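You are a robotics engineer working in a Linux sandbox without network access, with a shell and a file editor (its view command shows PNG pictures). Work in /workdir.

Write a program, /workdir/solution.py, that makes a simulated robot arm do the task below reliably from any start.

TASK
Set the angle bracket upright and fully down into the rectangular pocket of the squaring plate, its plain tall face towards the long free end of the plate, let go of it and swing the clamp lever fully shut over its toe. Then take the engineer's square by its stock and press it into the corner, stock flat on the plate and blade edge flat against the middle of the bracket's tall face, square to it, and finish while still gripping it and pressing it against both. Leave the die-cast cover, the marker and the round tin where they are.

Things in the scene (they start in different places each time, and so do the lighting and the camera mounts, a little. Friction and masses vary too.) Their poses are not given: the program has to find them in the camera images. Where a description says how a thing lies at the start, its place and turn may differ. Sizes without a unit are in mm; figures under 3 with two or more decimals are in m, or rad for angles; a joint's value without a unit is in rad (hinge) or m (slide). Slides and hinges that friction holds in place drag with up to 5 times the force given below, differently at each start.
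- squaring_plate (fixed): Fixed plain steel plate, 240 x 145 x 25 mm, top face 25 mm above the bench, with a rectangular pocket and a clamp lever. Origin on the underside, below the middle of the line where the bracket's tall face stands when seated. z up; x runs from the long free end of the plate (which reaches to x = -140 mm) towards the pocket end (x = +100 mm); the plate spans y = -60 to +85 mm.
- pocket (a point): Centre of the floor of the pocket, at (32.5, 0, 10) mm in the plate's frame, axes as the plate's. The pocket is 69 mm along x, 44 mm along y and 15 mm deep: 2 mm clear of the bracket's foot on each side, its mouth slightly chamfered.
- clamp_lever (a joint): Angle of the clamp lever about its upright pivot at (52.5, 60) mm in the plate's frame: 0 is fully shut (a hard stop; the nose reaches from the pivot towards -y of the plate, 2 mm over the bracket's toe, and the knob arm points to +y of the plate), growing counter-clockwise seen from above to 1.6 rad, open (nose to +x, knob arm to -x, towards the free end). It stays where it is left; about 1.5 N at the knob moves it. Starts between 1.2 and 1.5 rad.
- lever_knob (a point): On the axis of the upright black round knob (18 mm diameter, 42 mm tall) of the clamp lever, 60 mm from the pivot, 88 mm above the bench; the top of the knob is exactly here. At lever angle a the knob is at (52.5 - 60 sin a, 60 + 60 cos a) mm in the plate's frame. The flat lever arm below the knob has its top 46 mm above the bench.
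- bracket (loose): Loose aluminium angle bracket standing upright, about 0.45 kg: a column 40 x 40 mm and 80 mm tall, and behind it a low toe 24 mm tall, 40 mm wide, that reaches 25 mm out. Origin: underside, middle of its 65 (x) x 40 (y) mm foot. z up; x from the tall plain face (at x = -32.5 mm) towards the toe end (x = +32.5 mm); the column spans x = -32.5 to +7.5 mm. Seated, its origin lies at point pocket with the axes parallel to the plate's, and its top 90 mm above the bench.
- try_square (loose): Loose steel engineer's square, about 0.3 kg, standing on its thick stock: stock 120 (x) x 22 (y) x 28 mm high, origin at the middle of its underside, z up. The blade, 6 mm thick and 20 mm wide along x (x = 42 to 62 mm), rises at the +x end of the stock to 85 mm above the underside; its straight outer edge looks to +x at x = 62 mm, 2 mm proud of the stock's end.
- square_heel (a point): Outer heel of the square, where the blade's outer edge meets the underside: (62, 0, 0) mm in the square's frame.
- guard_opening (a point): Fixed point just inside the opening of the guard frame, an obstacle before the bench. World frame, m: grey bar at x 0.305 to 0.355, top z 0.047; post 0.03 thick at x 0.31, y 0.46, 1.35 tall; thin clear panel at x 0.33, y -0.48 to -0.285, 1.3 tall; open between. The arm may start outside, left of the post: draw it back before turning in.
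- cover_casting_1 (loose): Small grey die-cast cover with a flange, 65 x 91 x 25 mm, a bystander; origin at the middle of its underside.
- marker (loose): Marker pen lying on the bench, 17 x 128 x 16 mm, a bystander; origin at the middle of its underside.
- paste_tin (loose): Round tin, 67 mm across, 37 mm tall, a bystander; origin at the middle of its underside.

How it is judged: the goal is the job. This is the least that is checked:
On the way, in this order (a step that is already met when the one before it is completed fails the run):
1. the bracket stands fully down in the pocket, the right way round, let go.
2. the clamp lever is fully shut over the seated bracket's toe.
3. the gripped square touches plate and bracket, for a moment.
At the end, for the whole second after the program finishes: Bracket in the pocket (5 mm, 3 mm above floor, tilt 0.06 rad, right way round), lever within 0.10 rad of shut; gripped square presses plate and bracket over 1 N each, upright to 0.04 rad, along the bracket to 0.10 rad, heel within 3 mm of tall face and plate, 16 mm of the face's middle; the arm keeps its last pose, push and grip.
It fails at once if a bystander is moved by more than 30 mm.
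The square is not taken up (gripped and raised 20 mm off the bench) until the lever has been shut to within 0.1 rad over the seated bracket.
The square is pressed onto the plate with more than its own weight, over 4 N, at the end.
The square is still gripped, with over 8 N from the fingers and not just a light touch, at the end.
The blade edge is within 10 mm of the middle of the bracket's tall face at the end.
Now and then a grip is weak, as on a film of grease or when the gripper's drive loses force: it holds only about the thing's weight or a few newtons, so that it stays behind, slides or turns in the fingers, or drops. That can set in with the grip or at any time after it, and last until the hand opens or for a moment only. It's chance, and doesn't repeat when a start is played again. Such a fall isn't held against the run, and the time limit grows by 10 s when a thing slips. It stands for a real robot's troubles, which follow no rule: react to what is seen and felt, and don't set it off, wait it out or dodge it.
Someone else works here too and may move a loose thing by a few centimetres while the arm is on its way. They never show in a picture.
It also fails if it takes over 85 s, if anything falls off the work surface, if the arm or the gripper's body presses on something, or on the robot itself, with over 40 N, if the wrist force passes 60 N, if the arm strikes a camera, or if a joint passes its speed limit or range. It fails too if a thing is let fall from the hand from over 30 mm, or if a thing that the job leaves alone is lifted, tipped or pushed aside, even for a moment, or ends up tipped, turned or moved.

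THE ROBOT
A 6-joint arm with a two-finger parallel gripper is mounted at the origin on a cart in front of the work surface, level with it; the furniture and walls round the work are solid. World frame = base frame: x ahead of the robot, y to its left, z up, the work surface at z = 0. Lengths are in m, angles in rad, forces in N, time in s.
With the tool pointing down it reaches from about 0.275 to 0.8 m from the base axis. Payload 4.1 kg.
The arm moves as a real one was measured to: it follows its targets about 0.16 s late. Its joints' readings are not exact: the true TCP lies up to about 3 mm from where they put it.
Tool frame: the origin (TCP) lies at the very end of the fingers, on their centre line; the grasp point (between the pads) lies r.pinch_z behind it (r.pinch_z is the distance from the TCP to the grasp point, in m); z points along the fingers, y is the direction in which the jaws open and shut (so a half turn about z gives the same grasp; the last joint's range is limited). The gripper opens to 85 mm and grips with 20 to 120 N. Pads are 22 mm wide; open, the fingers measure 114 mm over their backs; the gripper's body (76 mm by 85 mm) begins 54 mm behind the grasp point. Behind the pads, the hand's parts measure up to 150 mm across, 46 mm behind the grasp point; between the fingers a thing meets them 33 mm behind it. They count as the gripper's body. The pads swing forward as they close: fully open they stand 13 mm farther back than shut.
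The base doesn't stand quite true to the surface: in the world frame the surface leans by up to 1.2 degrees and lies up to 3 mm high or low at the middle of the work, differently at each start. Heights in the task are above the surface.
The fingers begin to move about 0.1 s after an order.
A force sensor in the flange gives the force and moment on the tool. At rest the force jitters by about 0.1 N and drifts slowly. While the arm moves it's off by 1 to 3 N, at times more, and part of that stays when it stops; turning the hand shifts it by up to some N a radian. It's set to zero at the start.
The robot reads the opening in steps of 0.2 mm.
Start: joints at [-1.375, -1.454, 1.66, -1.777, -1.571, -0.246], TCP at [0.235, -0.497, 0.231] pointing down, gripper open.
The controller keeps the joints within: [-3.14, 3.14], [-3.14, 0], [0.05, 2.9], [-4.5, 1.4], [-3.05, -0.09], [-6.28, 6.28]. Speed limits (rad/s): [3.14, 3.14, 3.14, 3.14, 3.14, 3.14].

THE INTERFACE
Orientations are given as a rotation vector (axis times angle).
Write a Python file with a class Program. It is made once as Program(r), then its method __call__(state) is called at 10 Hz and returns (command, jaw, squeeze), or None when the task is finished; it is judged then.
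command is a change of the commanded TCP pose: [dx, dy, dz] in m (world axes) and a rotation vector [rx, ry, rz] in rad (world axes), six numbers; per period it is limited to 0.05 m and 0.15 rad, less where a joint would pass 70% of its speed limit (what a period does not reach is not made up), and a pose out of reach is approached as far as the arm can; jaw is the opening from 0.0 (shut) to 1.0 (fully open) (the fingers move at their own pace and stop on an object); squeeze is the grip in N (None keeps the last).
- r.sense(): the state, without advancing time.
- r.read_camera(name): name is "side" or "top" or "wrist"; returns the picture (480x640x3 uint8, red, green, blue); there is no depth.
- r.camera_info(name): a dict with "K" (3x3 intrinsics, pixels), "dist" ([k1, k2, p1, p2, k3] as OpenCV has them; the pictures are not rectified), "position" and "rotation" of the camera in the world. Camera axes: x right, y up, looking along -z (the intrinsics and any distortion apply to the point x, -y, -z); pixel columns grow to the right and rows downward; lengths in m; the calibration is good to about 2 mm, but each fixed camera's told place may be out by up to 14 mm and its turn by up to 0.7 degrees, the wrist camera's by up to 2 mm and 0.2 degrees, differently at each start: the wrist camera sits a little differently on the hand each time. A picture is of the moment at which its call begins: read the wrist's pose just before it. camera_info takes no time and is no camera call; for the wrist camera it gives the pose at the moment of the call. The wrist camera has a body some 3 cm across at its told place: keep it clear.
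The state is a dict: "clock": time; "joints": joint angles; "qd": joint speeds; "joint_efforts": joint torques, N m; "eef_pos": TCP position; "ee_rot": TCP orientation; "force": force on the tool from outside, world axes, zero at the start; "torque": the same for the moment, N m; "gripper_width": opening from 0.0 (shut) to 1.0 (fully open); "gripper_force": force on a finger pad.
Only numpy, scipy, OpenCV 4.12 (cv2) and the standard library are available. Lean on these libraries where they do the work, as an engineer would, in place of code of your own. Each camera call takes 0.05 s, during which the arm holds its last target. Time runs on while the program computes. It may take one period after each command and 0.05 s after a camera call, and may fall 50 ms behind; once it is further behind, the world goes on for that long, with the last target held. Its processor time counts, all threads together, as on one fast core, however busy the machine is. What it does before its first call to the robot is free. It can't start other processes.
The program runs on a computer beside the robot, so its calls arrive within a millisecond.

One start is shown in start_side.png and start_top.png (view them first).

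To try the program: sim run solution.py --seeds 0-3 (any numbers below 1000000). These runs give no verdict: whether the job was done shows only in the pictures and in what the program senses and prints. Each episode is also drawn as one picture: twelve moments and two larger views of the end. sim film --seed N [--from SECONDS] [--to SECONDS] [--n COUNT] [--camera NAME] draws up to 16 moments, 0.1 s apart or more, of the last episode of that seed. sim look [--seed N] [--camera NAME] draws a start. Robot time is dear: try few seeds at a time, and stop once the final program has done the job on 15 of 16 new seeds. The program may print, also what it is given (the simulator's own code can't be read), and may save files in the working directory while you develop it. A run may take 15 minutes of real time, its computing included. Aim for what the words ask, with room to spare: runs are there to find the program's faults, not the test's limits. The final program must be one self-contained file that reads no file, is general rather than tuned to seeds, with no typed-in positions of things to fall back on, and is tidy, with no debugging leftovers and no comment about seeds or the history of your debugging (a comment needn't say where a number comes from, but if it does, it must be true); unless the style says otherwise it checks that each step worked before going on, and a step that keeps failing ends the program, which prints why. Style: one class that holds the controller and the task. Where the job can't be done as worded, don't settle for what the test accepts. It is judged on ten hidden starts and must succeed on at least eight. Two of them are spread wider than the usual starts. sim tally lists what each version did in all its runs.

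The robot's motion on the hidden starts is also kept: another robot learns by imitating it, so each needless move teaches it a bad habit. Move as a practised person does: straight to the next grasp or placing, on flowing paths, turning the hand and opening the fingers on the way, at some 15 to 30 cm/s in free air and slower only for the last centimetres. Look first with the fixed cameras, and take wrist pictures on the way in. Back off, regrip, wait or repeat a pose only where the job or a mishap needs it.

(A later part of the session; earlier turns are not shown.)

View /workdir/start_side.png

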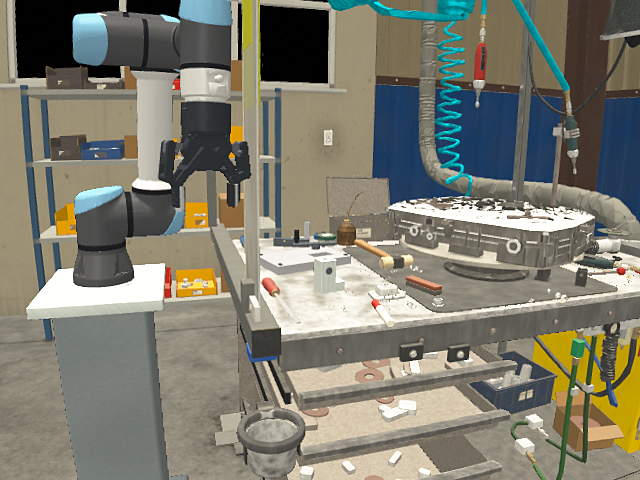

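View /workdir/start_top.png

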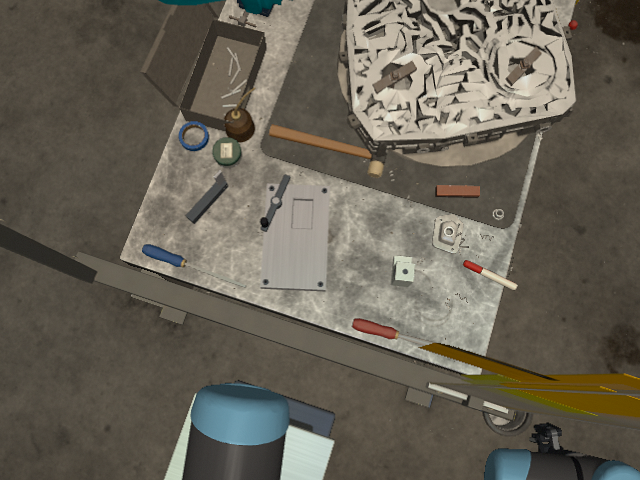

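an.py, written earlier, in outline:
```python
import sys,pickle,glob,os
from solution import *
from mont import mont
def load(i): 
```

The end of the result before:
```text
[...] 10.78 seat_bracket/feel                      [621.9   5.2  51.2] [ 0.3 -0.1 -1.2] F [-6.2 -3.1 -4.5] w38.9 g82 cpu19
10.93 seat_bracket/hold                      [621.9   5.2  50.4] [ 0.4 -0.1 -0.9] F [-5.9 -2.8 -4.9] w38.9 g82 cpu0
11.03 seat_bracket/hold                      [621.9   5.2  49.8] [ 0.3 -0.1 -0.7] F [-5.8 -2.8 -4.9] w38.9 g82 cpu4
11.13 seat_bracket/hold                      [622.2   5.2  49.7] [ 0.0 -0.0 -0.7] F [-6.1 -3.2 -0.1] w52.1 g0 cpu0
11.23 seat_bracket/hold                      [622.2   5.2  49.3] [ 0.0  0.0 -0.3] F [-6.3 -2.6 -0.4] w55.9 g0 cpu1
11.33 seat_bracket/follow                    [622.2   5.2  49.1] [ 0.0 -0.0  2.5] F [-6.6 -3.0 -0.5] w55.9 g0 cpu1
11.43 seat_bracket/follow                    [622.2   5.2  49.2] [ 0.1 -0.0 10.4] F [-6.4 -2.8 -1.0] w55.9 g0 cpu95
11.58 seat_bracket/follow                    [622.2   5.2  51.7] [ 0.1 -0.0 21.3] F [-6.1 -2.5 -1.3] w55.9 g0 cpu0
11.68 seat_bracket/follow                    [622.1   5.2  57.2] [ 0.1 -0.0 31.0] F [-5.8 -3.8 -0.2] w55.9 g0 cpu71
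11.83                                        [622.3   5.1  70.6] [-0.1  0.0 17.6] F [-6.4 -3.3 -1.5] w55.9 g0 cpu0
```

```bash
cd /workdir; python3 an.py fits last; python3 an.py pics last 3.5 12 12
```

View /workdir/m.png

```text
3.63 bracket       q0.87 n91 [559.8 334.2  -0.6   0.6  -0.2  40.8]
3.88 bracket       q0.82 n90 [559.2 332.7  -0.4   0.6  -0.1  40.9]
4.13 bracket       q0.76 n79 [559.5 332.3  -0.1   0.6  -0.2  40.9]
4.38 bracket       q0.78 n70 [559.9 332.2   0.4   0.7  -0.3  41.0]
4.63 bracket       q0.78 n57 [560.2 332.3   0.7   0.7  -0.4  41.0]
4.88 bracket       q0.79 n48 [560.4 332.4   0.5   0.8  -0.4  41.0]
5.13 bracket       q0.77 n44 [560.5 332.4   0.4   0.8  -0.4  40.9]
5.78 held bracket  q0.73 n42 [ 10.4  -1.1 -42.0   0.1   0.2   0.1]
6.03 held bracket  q0.73 n42 [ 10.4  -1.1 -42.1   0.1   0.2   0.1]
6.28 held bracket  q0.73 n42 [ 10.4  -1.1 -42.3   0.1   0.1   0.1]
6.53 held bracket  q0.76 n42 [ 10.4  -1.1 -42.4   0.0   0.1   0.0]
6.78 held bracket  q0.71 n42 [ 10.4  -1.0 -41.8   0.0   0.3   0.0]
7.03 held bracket  q0.78 n42 [ 10.4  -1.1 -42.0   0.1   0.2   0.1]
7.28 held bracket  q0.74 n42 [ 10.4  -1.1 -42.2   0.0   0.2   0.0]
7.53 held bracket  q0.79 n42 [ 10.4  -1.1 -42.5   0.0   0.2   0.0]
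7.78 held bracket  q0.83 n42 [ 10.4  -1.1 -42.6   0.0   0.1   0.1]
7.78 plate         q0.79 n71 [599.5  -1.7   0.1   0.3  -0.1  12.5]
7.78 lever         q0.76 n28 [637.6  68.4   0.4  -0.0  -0.3  93.7]
8.03 held bracket  q0.84 n42 [ 10.2  -1.1 -43.3   0.0   0.2   0.1]
8.03 plate         q0.89 n91 [599.7  -1.1   0.4   0.4   0.0  12.5]
8.03 lever         q0.64 n19 [637.8  68.8   0.7   0.1  -0.4  93.2]
8.28 held bracket  q0.86 n42 [ 10.2  -1.2 -43.4   0.0   0.2   0.1]
8.28 plate         q0.86 n83 [600.1  -0.4   1.0   0.5   0.1  12.4]
8.28 lever         q0.55 n32 [638.4  69.4   1.5   0.1  -0.4  93.7]
8.53 held bracket  q0.90 n42 [ 10.2  -1.1 -43.4   0.1   0.2   0.1]
8.53 plate         q0.83 n69 [600.4  -0.2   1.4   0.5   0.1  12.4]
8.53 lever         q0.78 n32 [638.6  69.4   1.8   0.1  -0.5  93.4]
8.78 held bracket  q0.87 n42 [ 10.2  -1.1 -43.5   0.1   0.2   0.1]
8.78 plate         q0.82 n64 [600.6  -0.4   1.6   0.5   0.1  12.4]
8.78 lever         q0.73 n27 [639.0  69.0   1.9   0.1  -0.5  93.3]
9.03 held bracket  q0.84 n42 [ 10.2  -1.1 -43.4   0.0   0.2   0.1]
9.03 plate         q0.82 n62 [600.7  -0.4   1.7   0.5   0.1  12.4]
9.03 lever         q0.67 n23 [639.1  69.0   2.0   0.2  -0.5  93.3]
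9.28 held bracket  q0.81 n42 [ 10.3  -1.0 -42.4   0.1   0.2   0.1]
9.28 plate         q0.81 n59 [600.9  -0.4   1.8   0.5   0.1  12.4]
9.28 lever         q0.68 n20 [639.2  68.9   2.1   0.2  -0.5  93.3]
9.53 held bracket  q0.79 n42 [ 10.4  -1.0 -42.0   0.1   0.3   0.1]
9.78 held bracket  q0.81 n42 [ 10.3  -1.0 -42.3   0.1   0.3   0.1]
10.03 held bracket  q0.81 n42 [ 10.3  -1.0 -42.2   0.0   0.3   0.1]
10.28 held bracket  q0.83 n42 [ 10.3  -1.1 -42.1   0.0   0.3   0.0]
10.53 held bracket  q0.84 n42 [ 10.3  -1.1 -42.1   0.0   0.3   0.0]
10.78 held bracket  q0.82 n42 [ 10.3  -1.1 -41.8   0.0   0.3   0.0]
11.43 plate         q0.74 n67 [600.9  -0.5   1.8   0.6   0.1  12.4]
11.43 lever         q0.58 n17 [639.2  68.9   2.1   0.2  -0.5  93.0]
11.43 bracket       q0.77 n33 [632.1   6.7   7.8   0.6   0.3  13.2]
11.68 plate         q0.76 n67 [600.8  -0.5   1.8   0.6   0.2  12.4]
11.68 lever         q0.62 n18 [639.2  68.9   2.1   0.3  -0.5  93.2]
11.68 bracket       q0.78 n35 [632.0   6.8   7.6   0.6   0.2  13.3]
```

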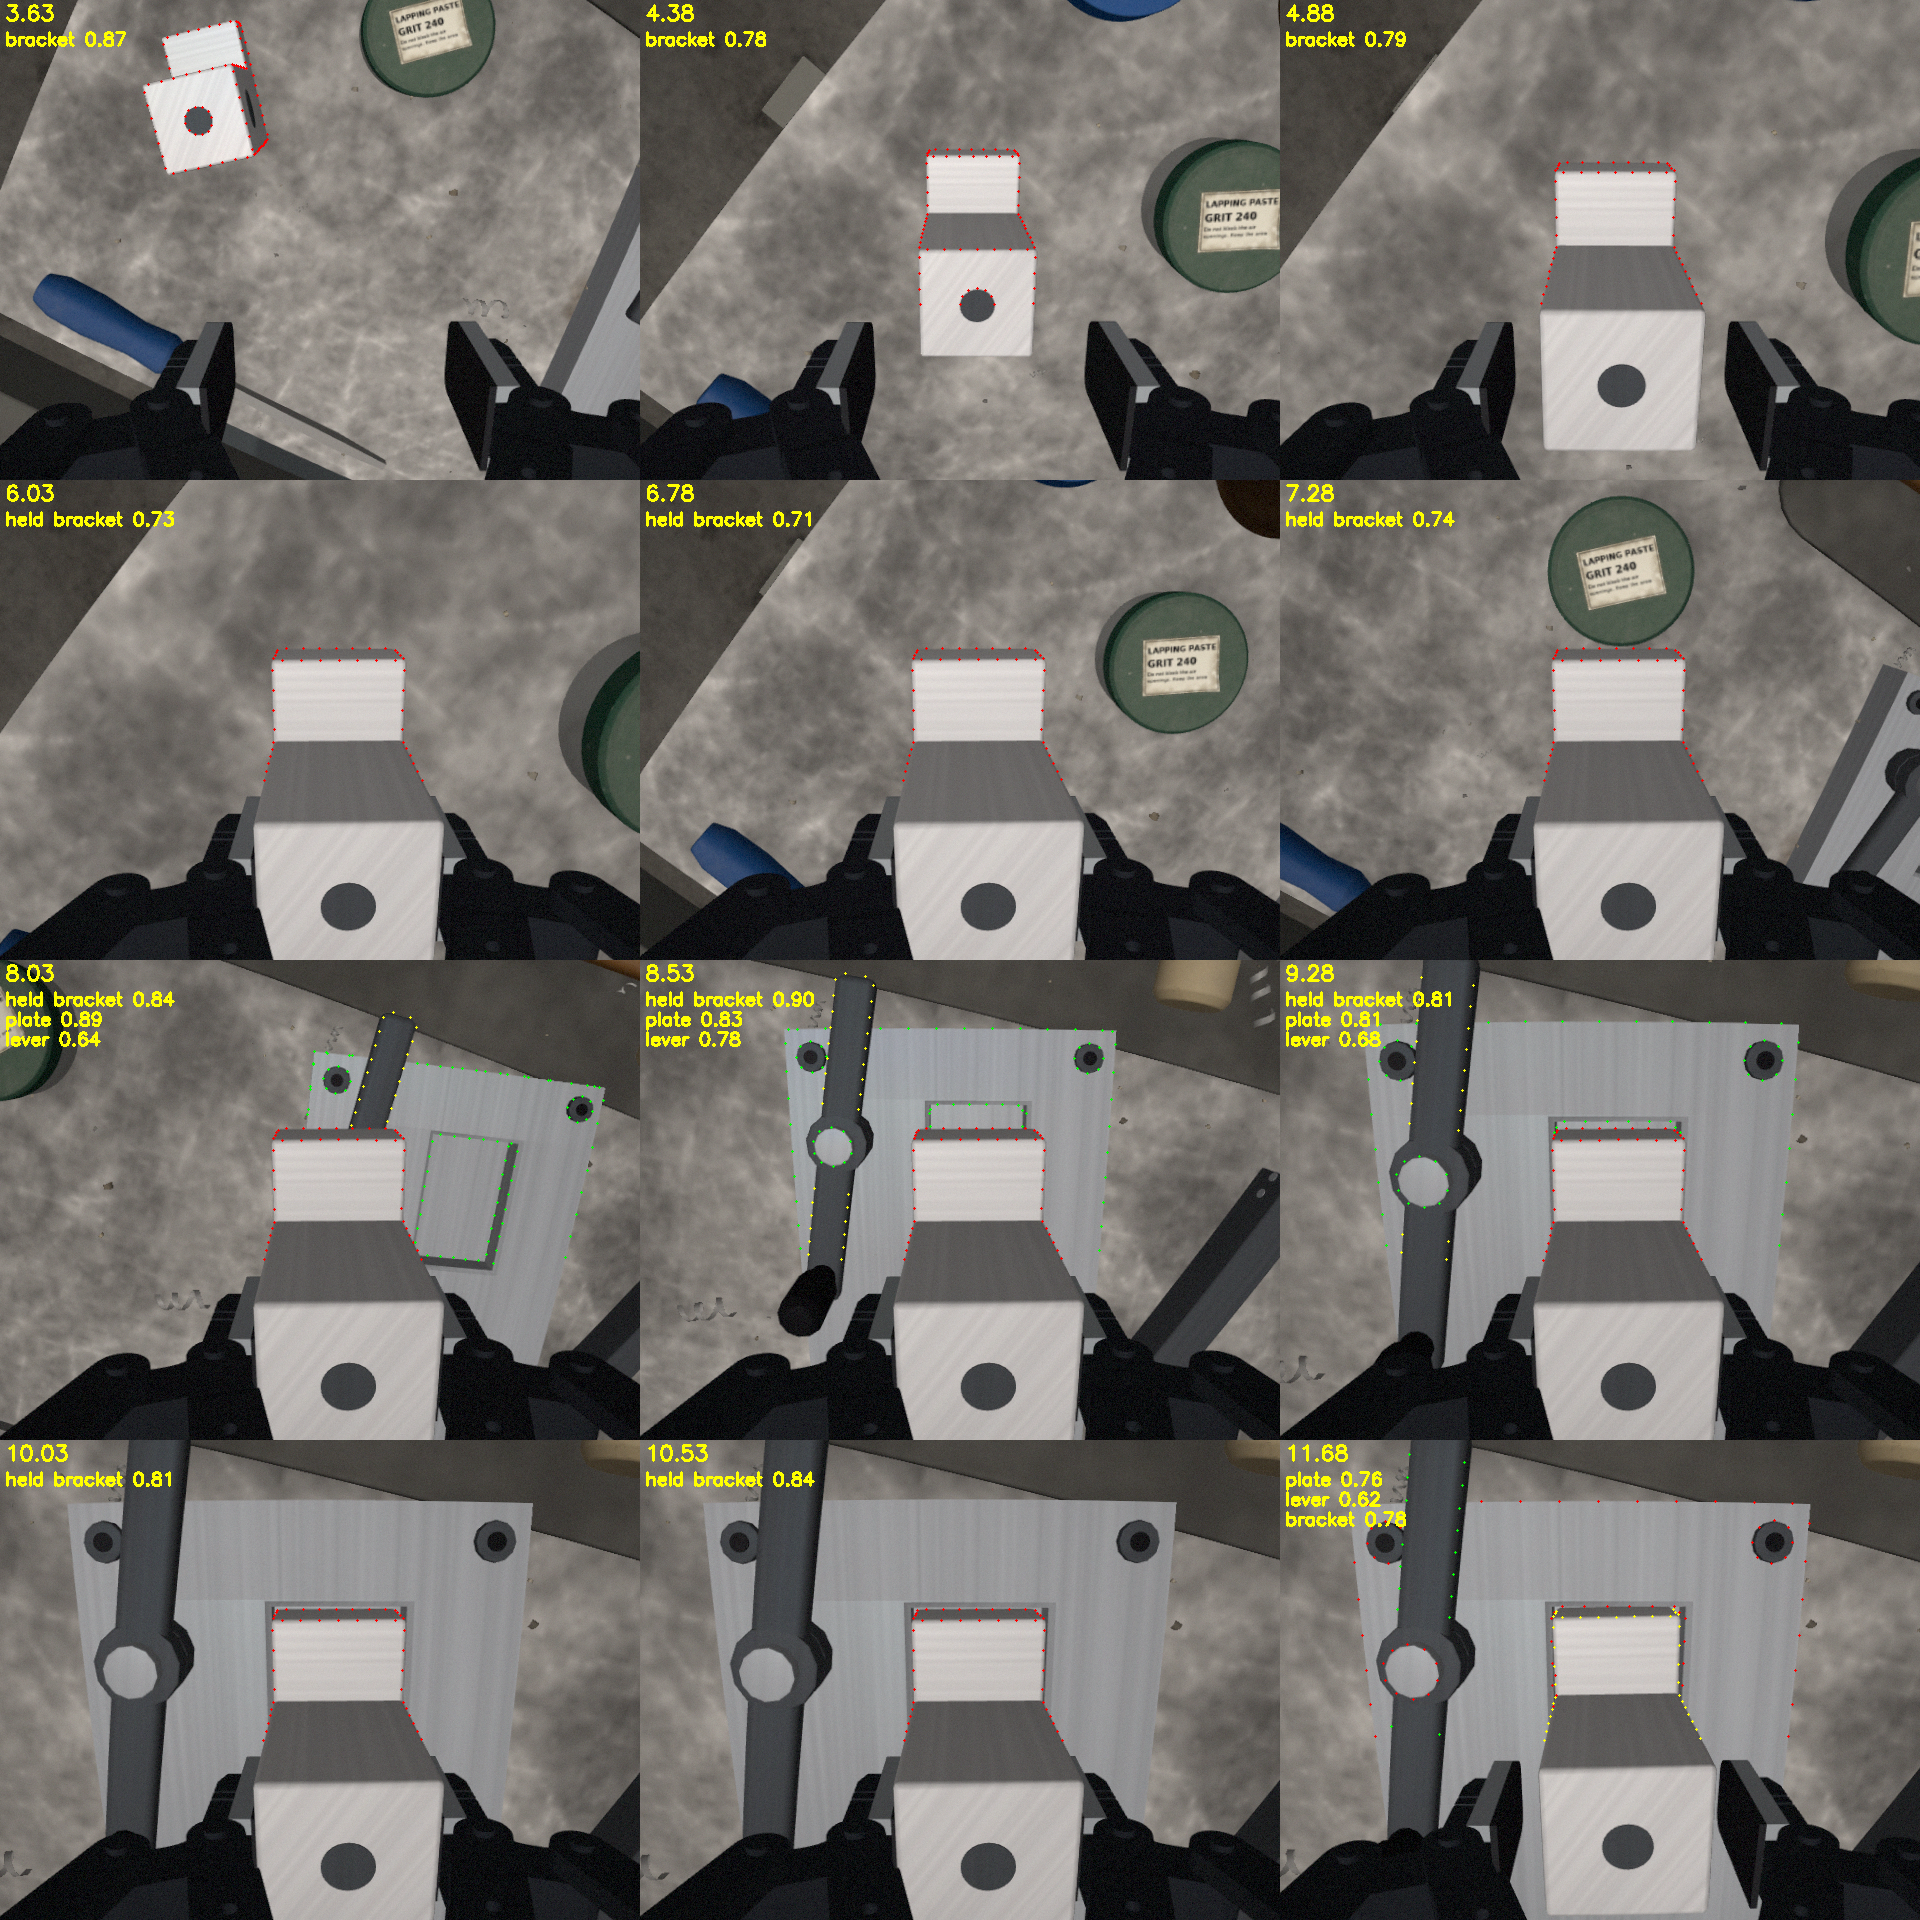

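```bash
cd /workdir; cat > cal.py <<'E'
from an import *
from scipy.optimize import least_squares
L,V=load('2987040')
views=[]
for v in V:
    if v['n']=='wrist': views.append((v['st'],v['ci'],v['im']))
for f in [sorted(glob.glob('d/b_*'))[0],sorted(glob.glob('d/a_*'))[0]]:
    l,p=pickle.load(open(f,'rb')); views+=[(x[1],x[2],x[3]) for x in p if x[0]=='wrist' and x[1]['eef_pos'][0]>.47 ]
def mk(st,ci,im):
    v=make_view(im,ci); b=hand_boxes(st['gripper_width']*.085)[[0,1,2,4,5,6]]
    v.screens=[(pose(st['eef_pos'],st['ee_rot']),b+np.array([[-2e-3],[2e-3]]))]; return v
n0=len([v for v in V if v['n']=='wrist'])
def boxm(a,b,d,sp,extra=[]):
    ins=np.array([[d],[-d]])*MM
    return edge_model(joined_edges(a+ins,b+ins-np.array([[2*d*MM,0,0],[0,0,0]])*(a is COLUMN_BOX),sp)+extra,np.array([a+ins,b+ins]),[],[])
C=np.diag([.004,.004,.006,.01,.01,.05])**2
for name,T0,a,b,sel in (('br',pose((.56,.3324,.003),(0.01,0,.715)),COLUMN_BOX,TOE_BOX,list(range(7))+list(range(n0,len(views)))),('sq',L[-1]['square'],STOCK_BOX,BLADE_BOX,range(n0,len(views)))):
  for d in (0,.2,.4,.6):
    m=boxm(a,b,d,.006,[circle_edge((-12.5,0,80),6,12)] if name=='br' else [])
    if name=='sq' and d==0: T0=search(mk(*views[n0+5]),square_model(),T0,(.05,.05)).pose; print(vec(T0))
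    o=[]
    for i in sel:
        v=mk(*views[i]); f=fit_edges(v,m,T0,C,(14,8,5,3,2))
        if f.quality>.6 and f.count>70: o.append(f"{v.frame[2,3]*1e3:.0f}:{f.pose[2,3]*1e3:.1f}({f.quality:.2f})")
    print(name,d,*o)
# plate: outline+pocket only, then features
pm=plate_model(); pk=box_edges(POCKET_BOX-[[0,0,0],[0,0,.002]],.008)
m=edge_model([box_edges(PLATE_BOX,.008),pk[pk[:,5]==0]],pm.boxes,[],[])
T0=L[-1]['plate']; data=[]
for i in range(n0,len(views)):
    v=mk(*views[i]); v.screens.append((T0@pose(PIVOT,1.41*Z),lever_model().boxes[:2]))
    f=fit_edges(v,m,T0,C); g=fit_edges(v,pm,T0,C)
    if f.count>70: print(int(v.frame[2,3]*1e3),vec(f.pose),round(f.quality,2),f.count,vec(g.pose)); v.screens.pop(); data.append((v,f.pose))
def opt(fn,x0):
    from scipy.optimize import minimize
    def c(x): 
        r=[match_quality(v,fn(x),T) for v,T in data]; return -sum(q*n for q,n in r)/sum(n for q,n in r)
    r=minimize(c,x0,method='Nelder-Mead',options=dict(initial_simplex=np.vstack([x0,x0+np.eye(len(x0))*.7]),xatol=.02,fatol=1e-4)); print(r.x,-c(x0),-r.fun)
np.set_printoptions(precision=2)
nb=np.array([[[9,9,9],[9.1,9.1,9.1]]])
opt(lambda x:edge_model([circle_edge((52.5,60,x[0]),x[1],20)],nb,[],[]),np.array([52,8.]))
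opt(lambda x:edge_model([circle_edge((a,b,x[0]),x[1],12) for a in (-140+x[2],100-x[2]) for b in (-60+x[2],85-x[2])],nb,[],[]),np.array([27,6.5,12]))
def lv(x):
    B=np.array([[-x[0],-x[1],36],[x[0],66,x[2]]])*MM; e=box_edges(B,.006); e=e[(e[:,2]==B[1,2])&(np.abs(e[:,1])>.016)&(e[:,1]<.035)]
    T=pose(PIVOT,x[3]*.02*Z); return edge_model([np.hstack([place(T,e[:,:3]),e[:,3:]@T[:3,:3].T])],nb,[],[])
opt(lv,np.array([7.5,68,46,70.6]))
E
python3 cal.py
```

```text
br 0 317:-0.4(0.87) 306:-0.4(0.83) 285:0.7(0.80) 256:1.3(0.80) 225:1.9(0.77) 202:2.5(0.75) 190:2.5(0.70) 262:2.2(0.73) 378:1.0(0.72) 349:0.4(0.80) 342:0.5(0.79) 341:0.6(0.79)
br 0.2 317:1.9(0.88) 306:1.8(0.84) 285:2.7(0.82) 256:3.0(0.82) 225:3.3(0.81) 202:3.8(0.80) 190:3.8(0.75) 262:3.8(0.76) 378:3.0(0.73) 349:2.7(0.81) 342:2.7(0.80) 341:2.8(0.81)
br 0.4 317:4.1(0.88) 306:3.9(0.84) 285:4.6(0.83) 256:4.7(0.83) 225:4.8(0.83) 202:5.0(0.83) 190:5.2(0.80) 262:5.4(0.77) 378:5.2(0.73) 349:5.1(0.81) 342:5.1(0.80) 341:5.1(0.81)
br 0.6 317:6.3(0.88) 306:5.9(0.82) 285:6.4(0.82) 256:6.4(0.82) 225:6.3(0.82) 202:6.3(0.83) 190:6.5(0.82) 262:6.9(0.76) 349:7.4(0.80) 342:7.4(0.79) 341:7.5(0.80)
[ 605.6 -130.5   -0.4   -0.0    0.0  -18.4]
sq 0 442:-1.8(0.80) 262:-1.5(0.72) 292:-0.8(0.68)
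sq 0.2 442:-0.4(0.83) 262:0.1(0.74) 292:0.7(0.73)
sq 0.4 442:1.2(0.83) 262:1.7(0.71) 292:2.1(0.75)
sq 0.6 442:3.2(0.80) 262:7.4(0.68) 292:4.3(0.71)
442 [598.4   0.8   1.7   0.8   0.1  12.4] 0.85 142 [598.4   0.8   1.4   0.8   0.2  12.5]
302 [599.3   0.1   1.4   0.8   0.3  12.5] 0.81 124 [599.3   0.1   1.3   0.7   0.3  12.5]
262 [601.3   1.0   3.1   0.9   0.2  12.5] 0.87 100 [601.3   0.9   3.2   0.8   0.2  12.5]
414 [598.5  -0.4   0.4   0.7   0.2  12.4] 0.82 76 [598.5  -0.3   0.4   0.7   0.2  12.5]
378 [598.1  -0.6   0.7   0.8   0.4  12.5] 0.88 95 [598.1  -0.6   0.7   0.8   0.3  12.5]
330 [598.0  -1.0   0.6   0.8   0.2  12.5] 0.9 77 [598.1  -1.1   0.4   0.8   0.3  12.4]
316 [598.9  -1.3  -0.8   0.4   0.4  12.4] 0.79 115 [598.9  -1.1  -0.4   0.6   0.4  12.5]
304 [599.8  -0.5   1.0   0.8   0.2  12.4] 0.83 84 [599.8  -0.5   1.1   0.8   0.2  12.5]
302 [599.9  -0.5   1.1   0.8   0.2  12.4] 0.82 83 [599.9  -0.5   1.0   0.8   0.2  12.4]
303 [599.9  -0.4   1.1   0.8   0.2  12.4] 0.81 83 [599.9  -0.5   1.1   0.8   0.2  12.4]
313 [600.5  -0.2   1.6   0.8   0.1  12.4] 0.85 76 [600.5  -0.2   1.5   0.8   0.2  12.5]
327 [601.1   0.1   2.0   1.0   0.2  12.4] 0.9 95 [601.1   0.1   1.9   0.9   0.2  12.5]
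339 [601.4   0.5   1.9   0.9   0.1  12.5] 0.91 83 [601.7   0.4   2.4   0.8   0.2  12.5]
342 [600.5   1.2  -1.2   0.8   0.1  12.5] 0.86 76 [601.9   0.4   2.5   0.8   0.1  12.5]
[51.16  7.57] 0.7196607295814504 0.9643852985512046
[27.03  6.60 12.01] 0.898987451841368 0.9083092481598323
[ 7.95 67.23 43.78 70.55] 0.6166547271229422 0.7533893356894228
```

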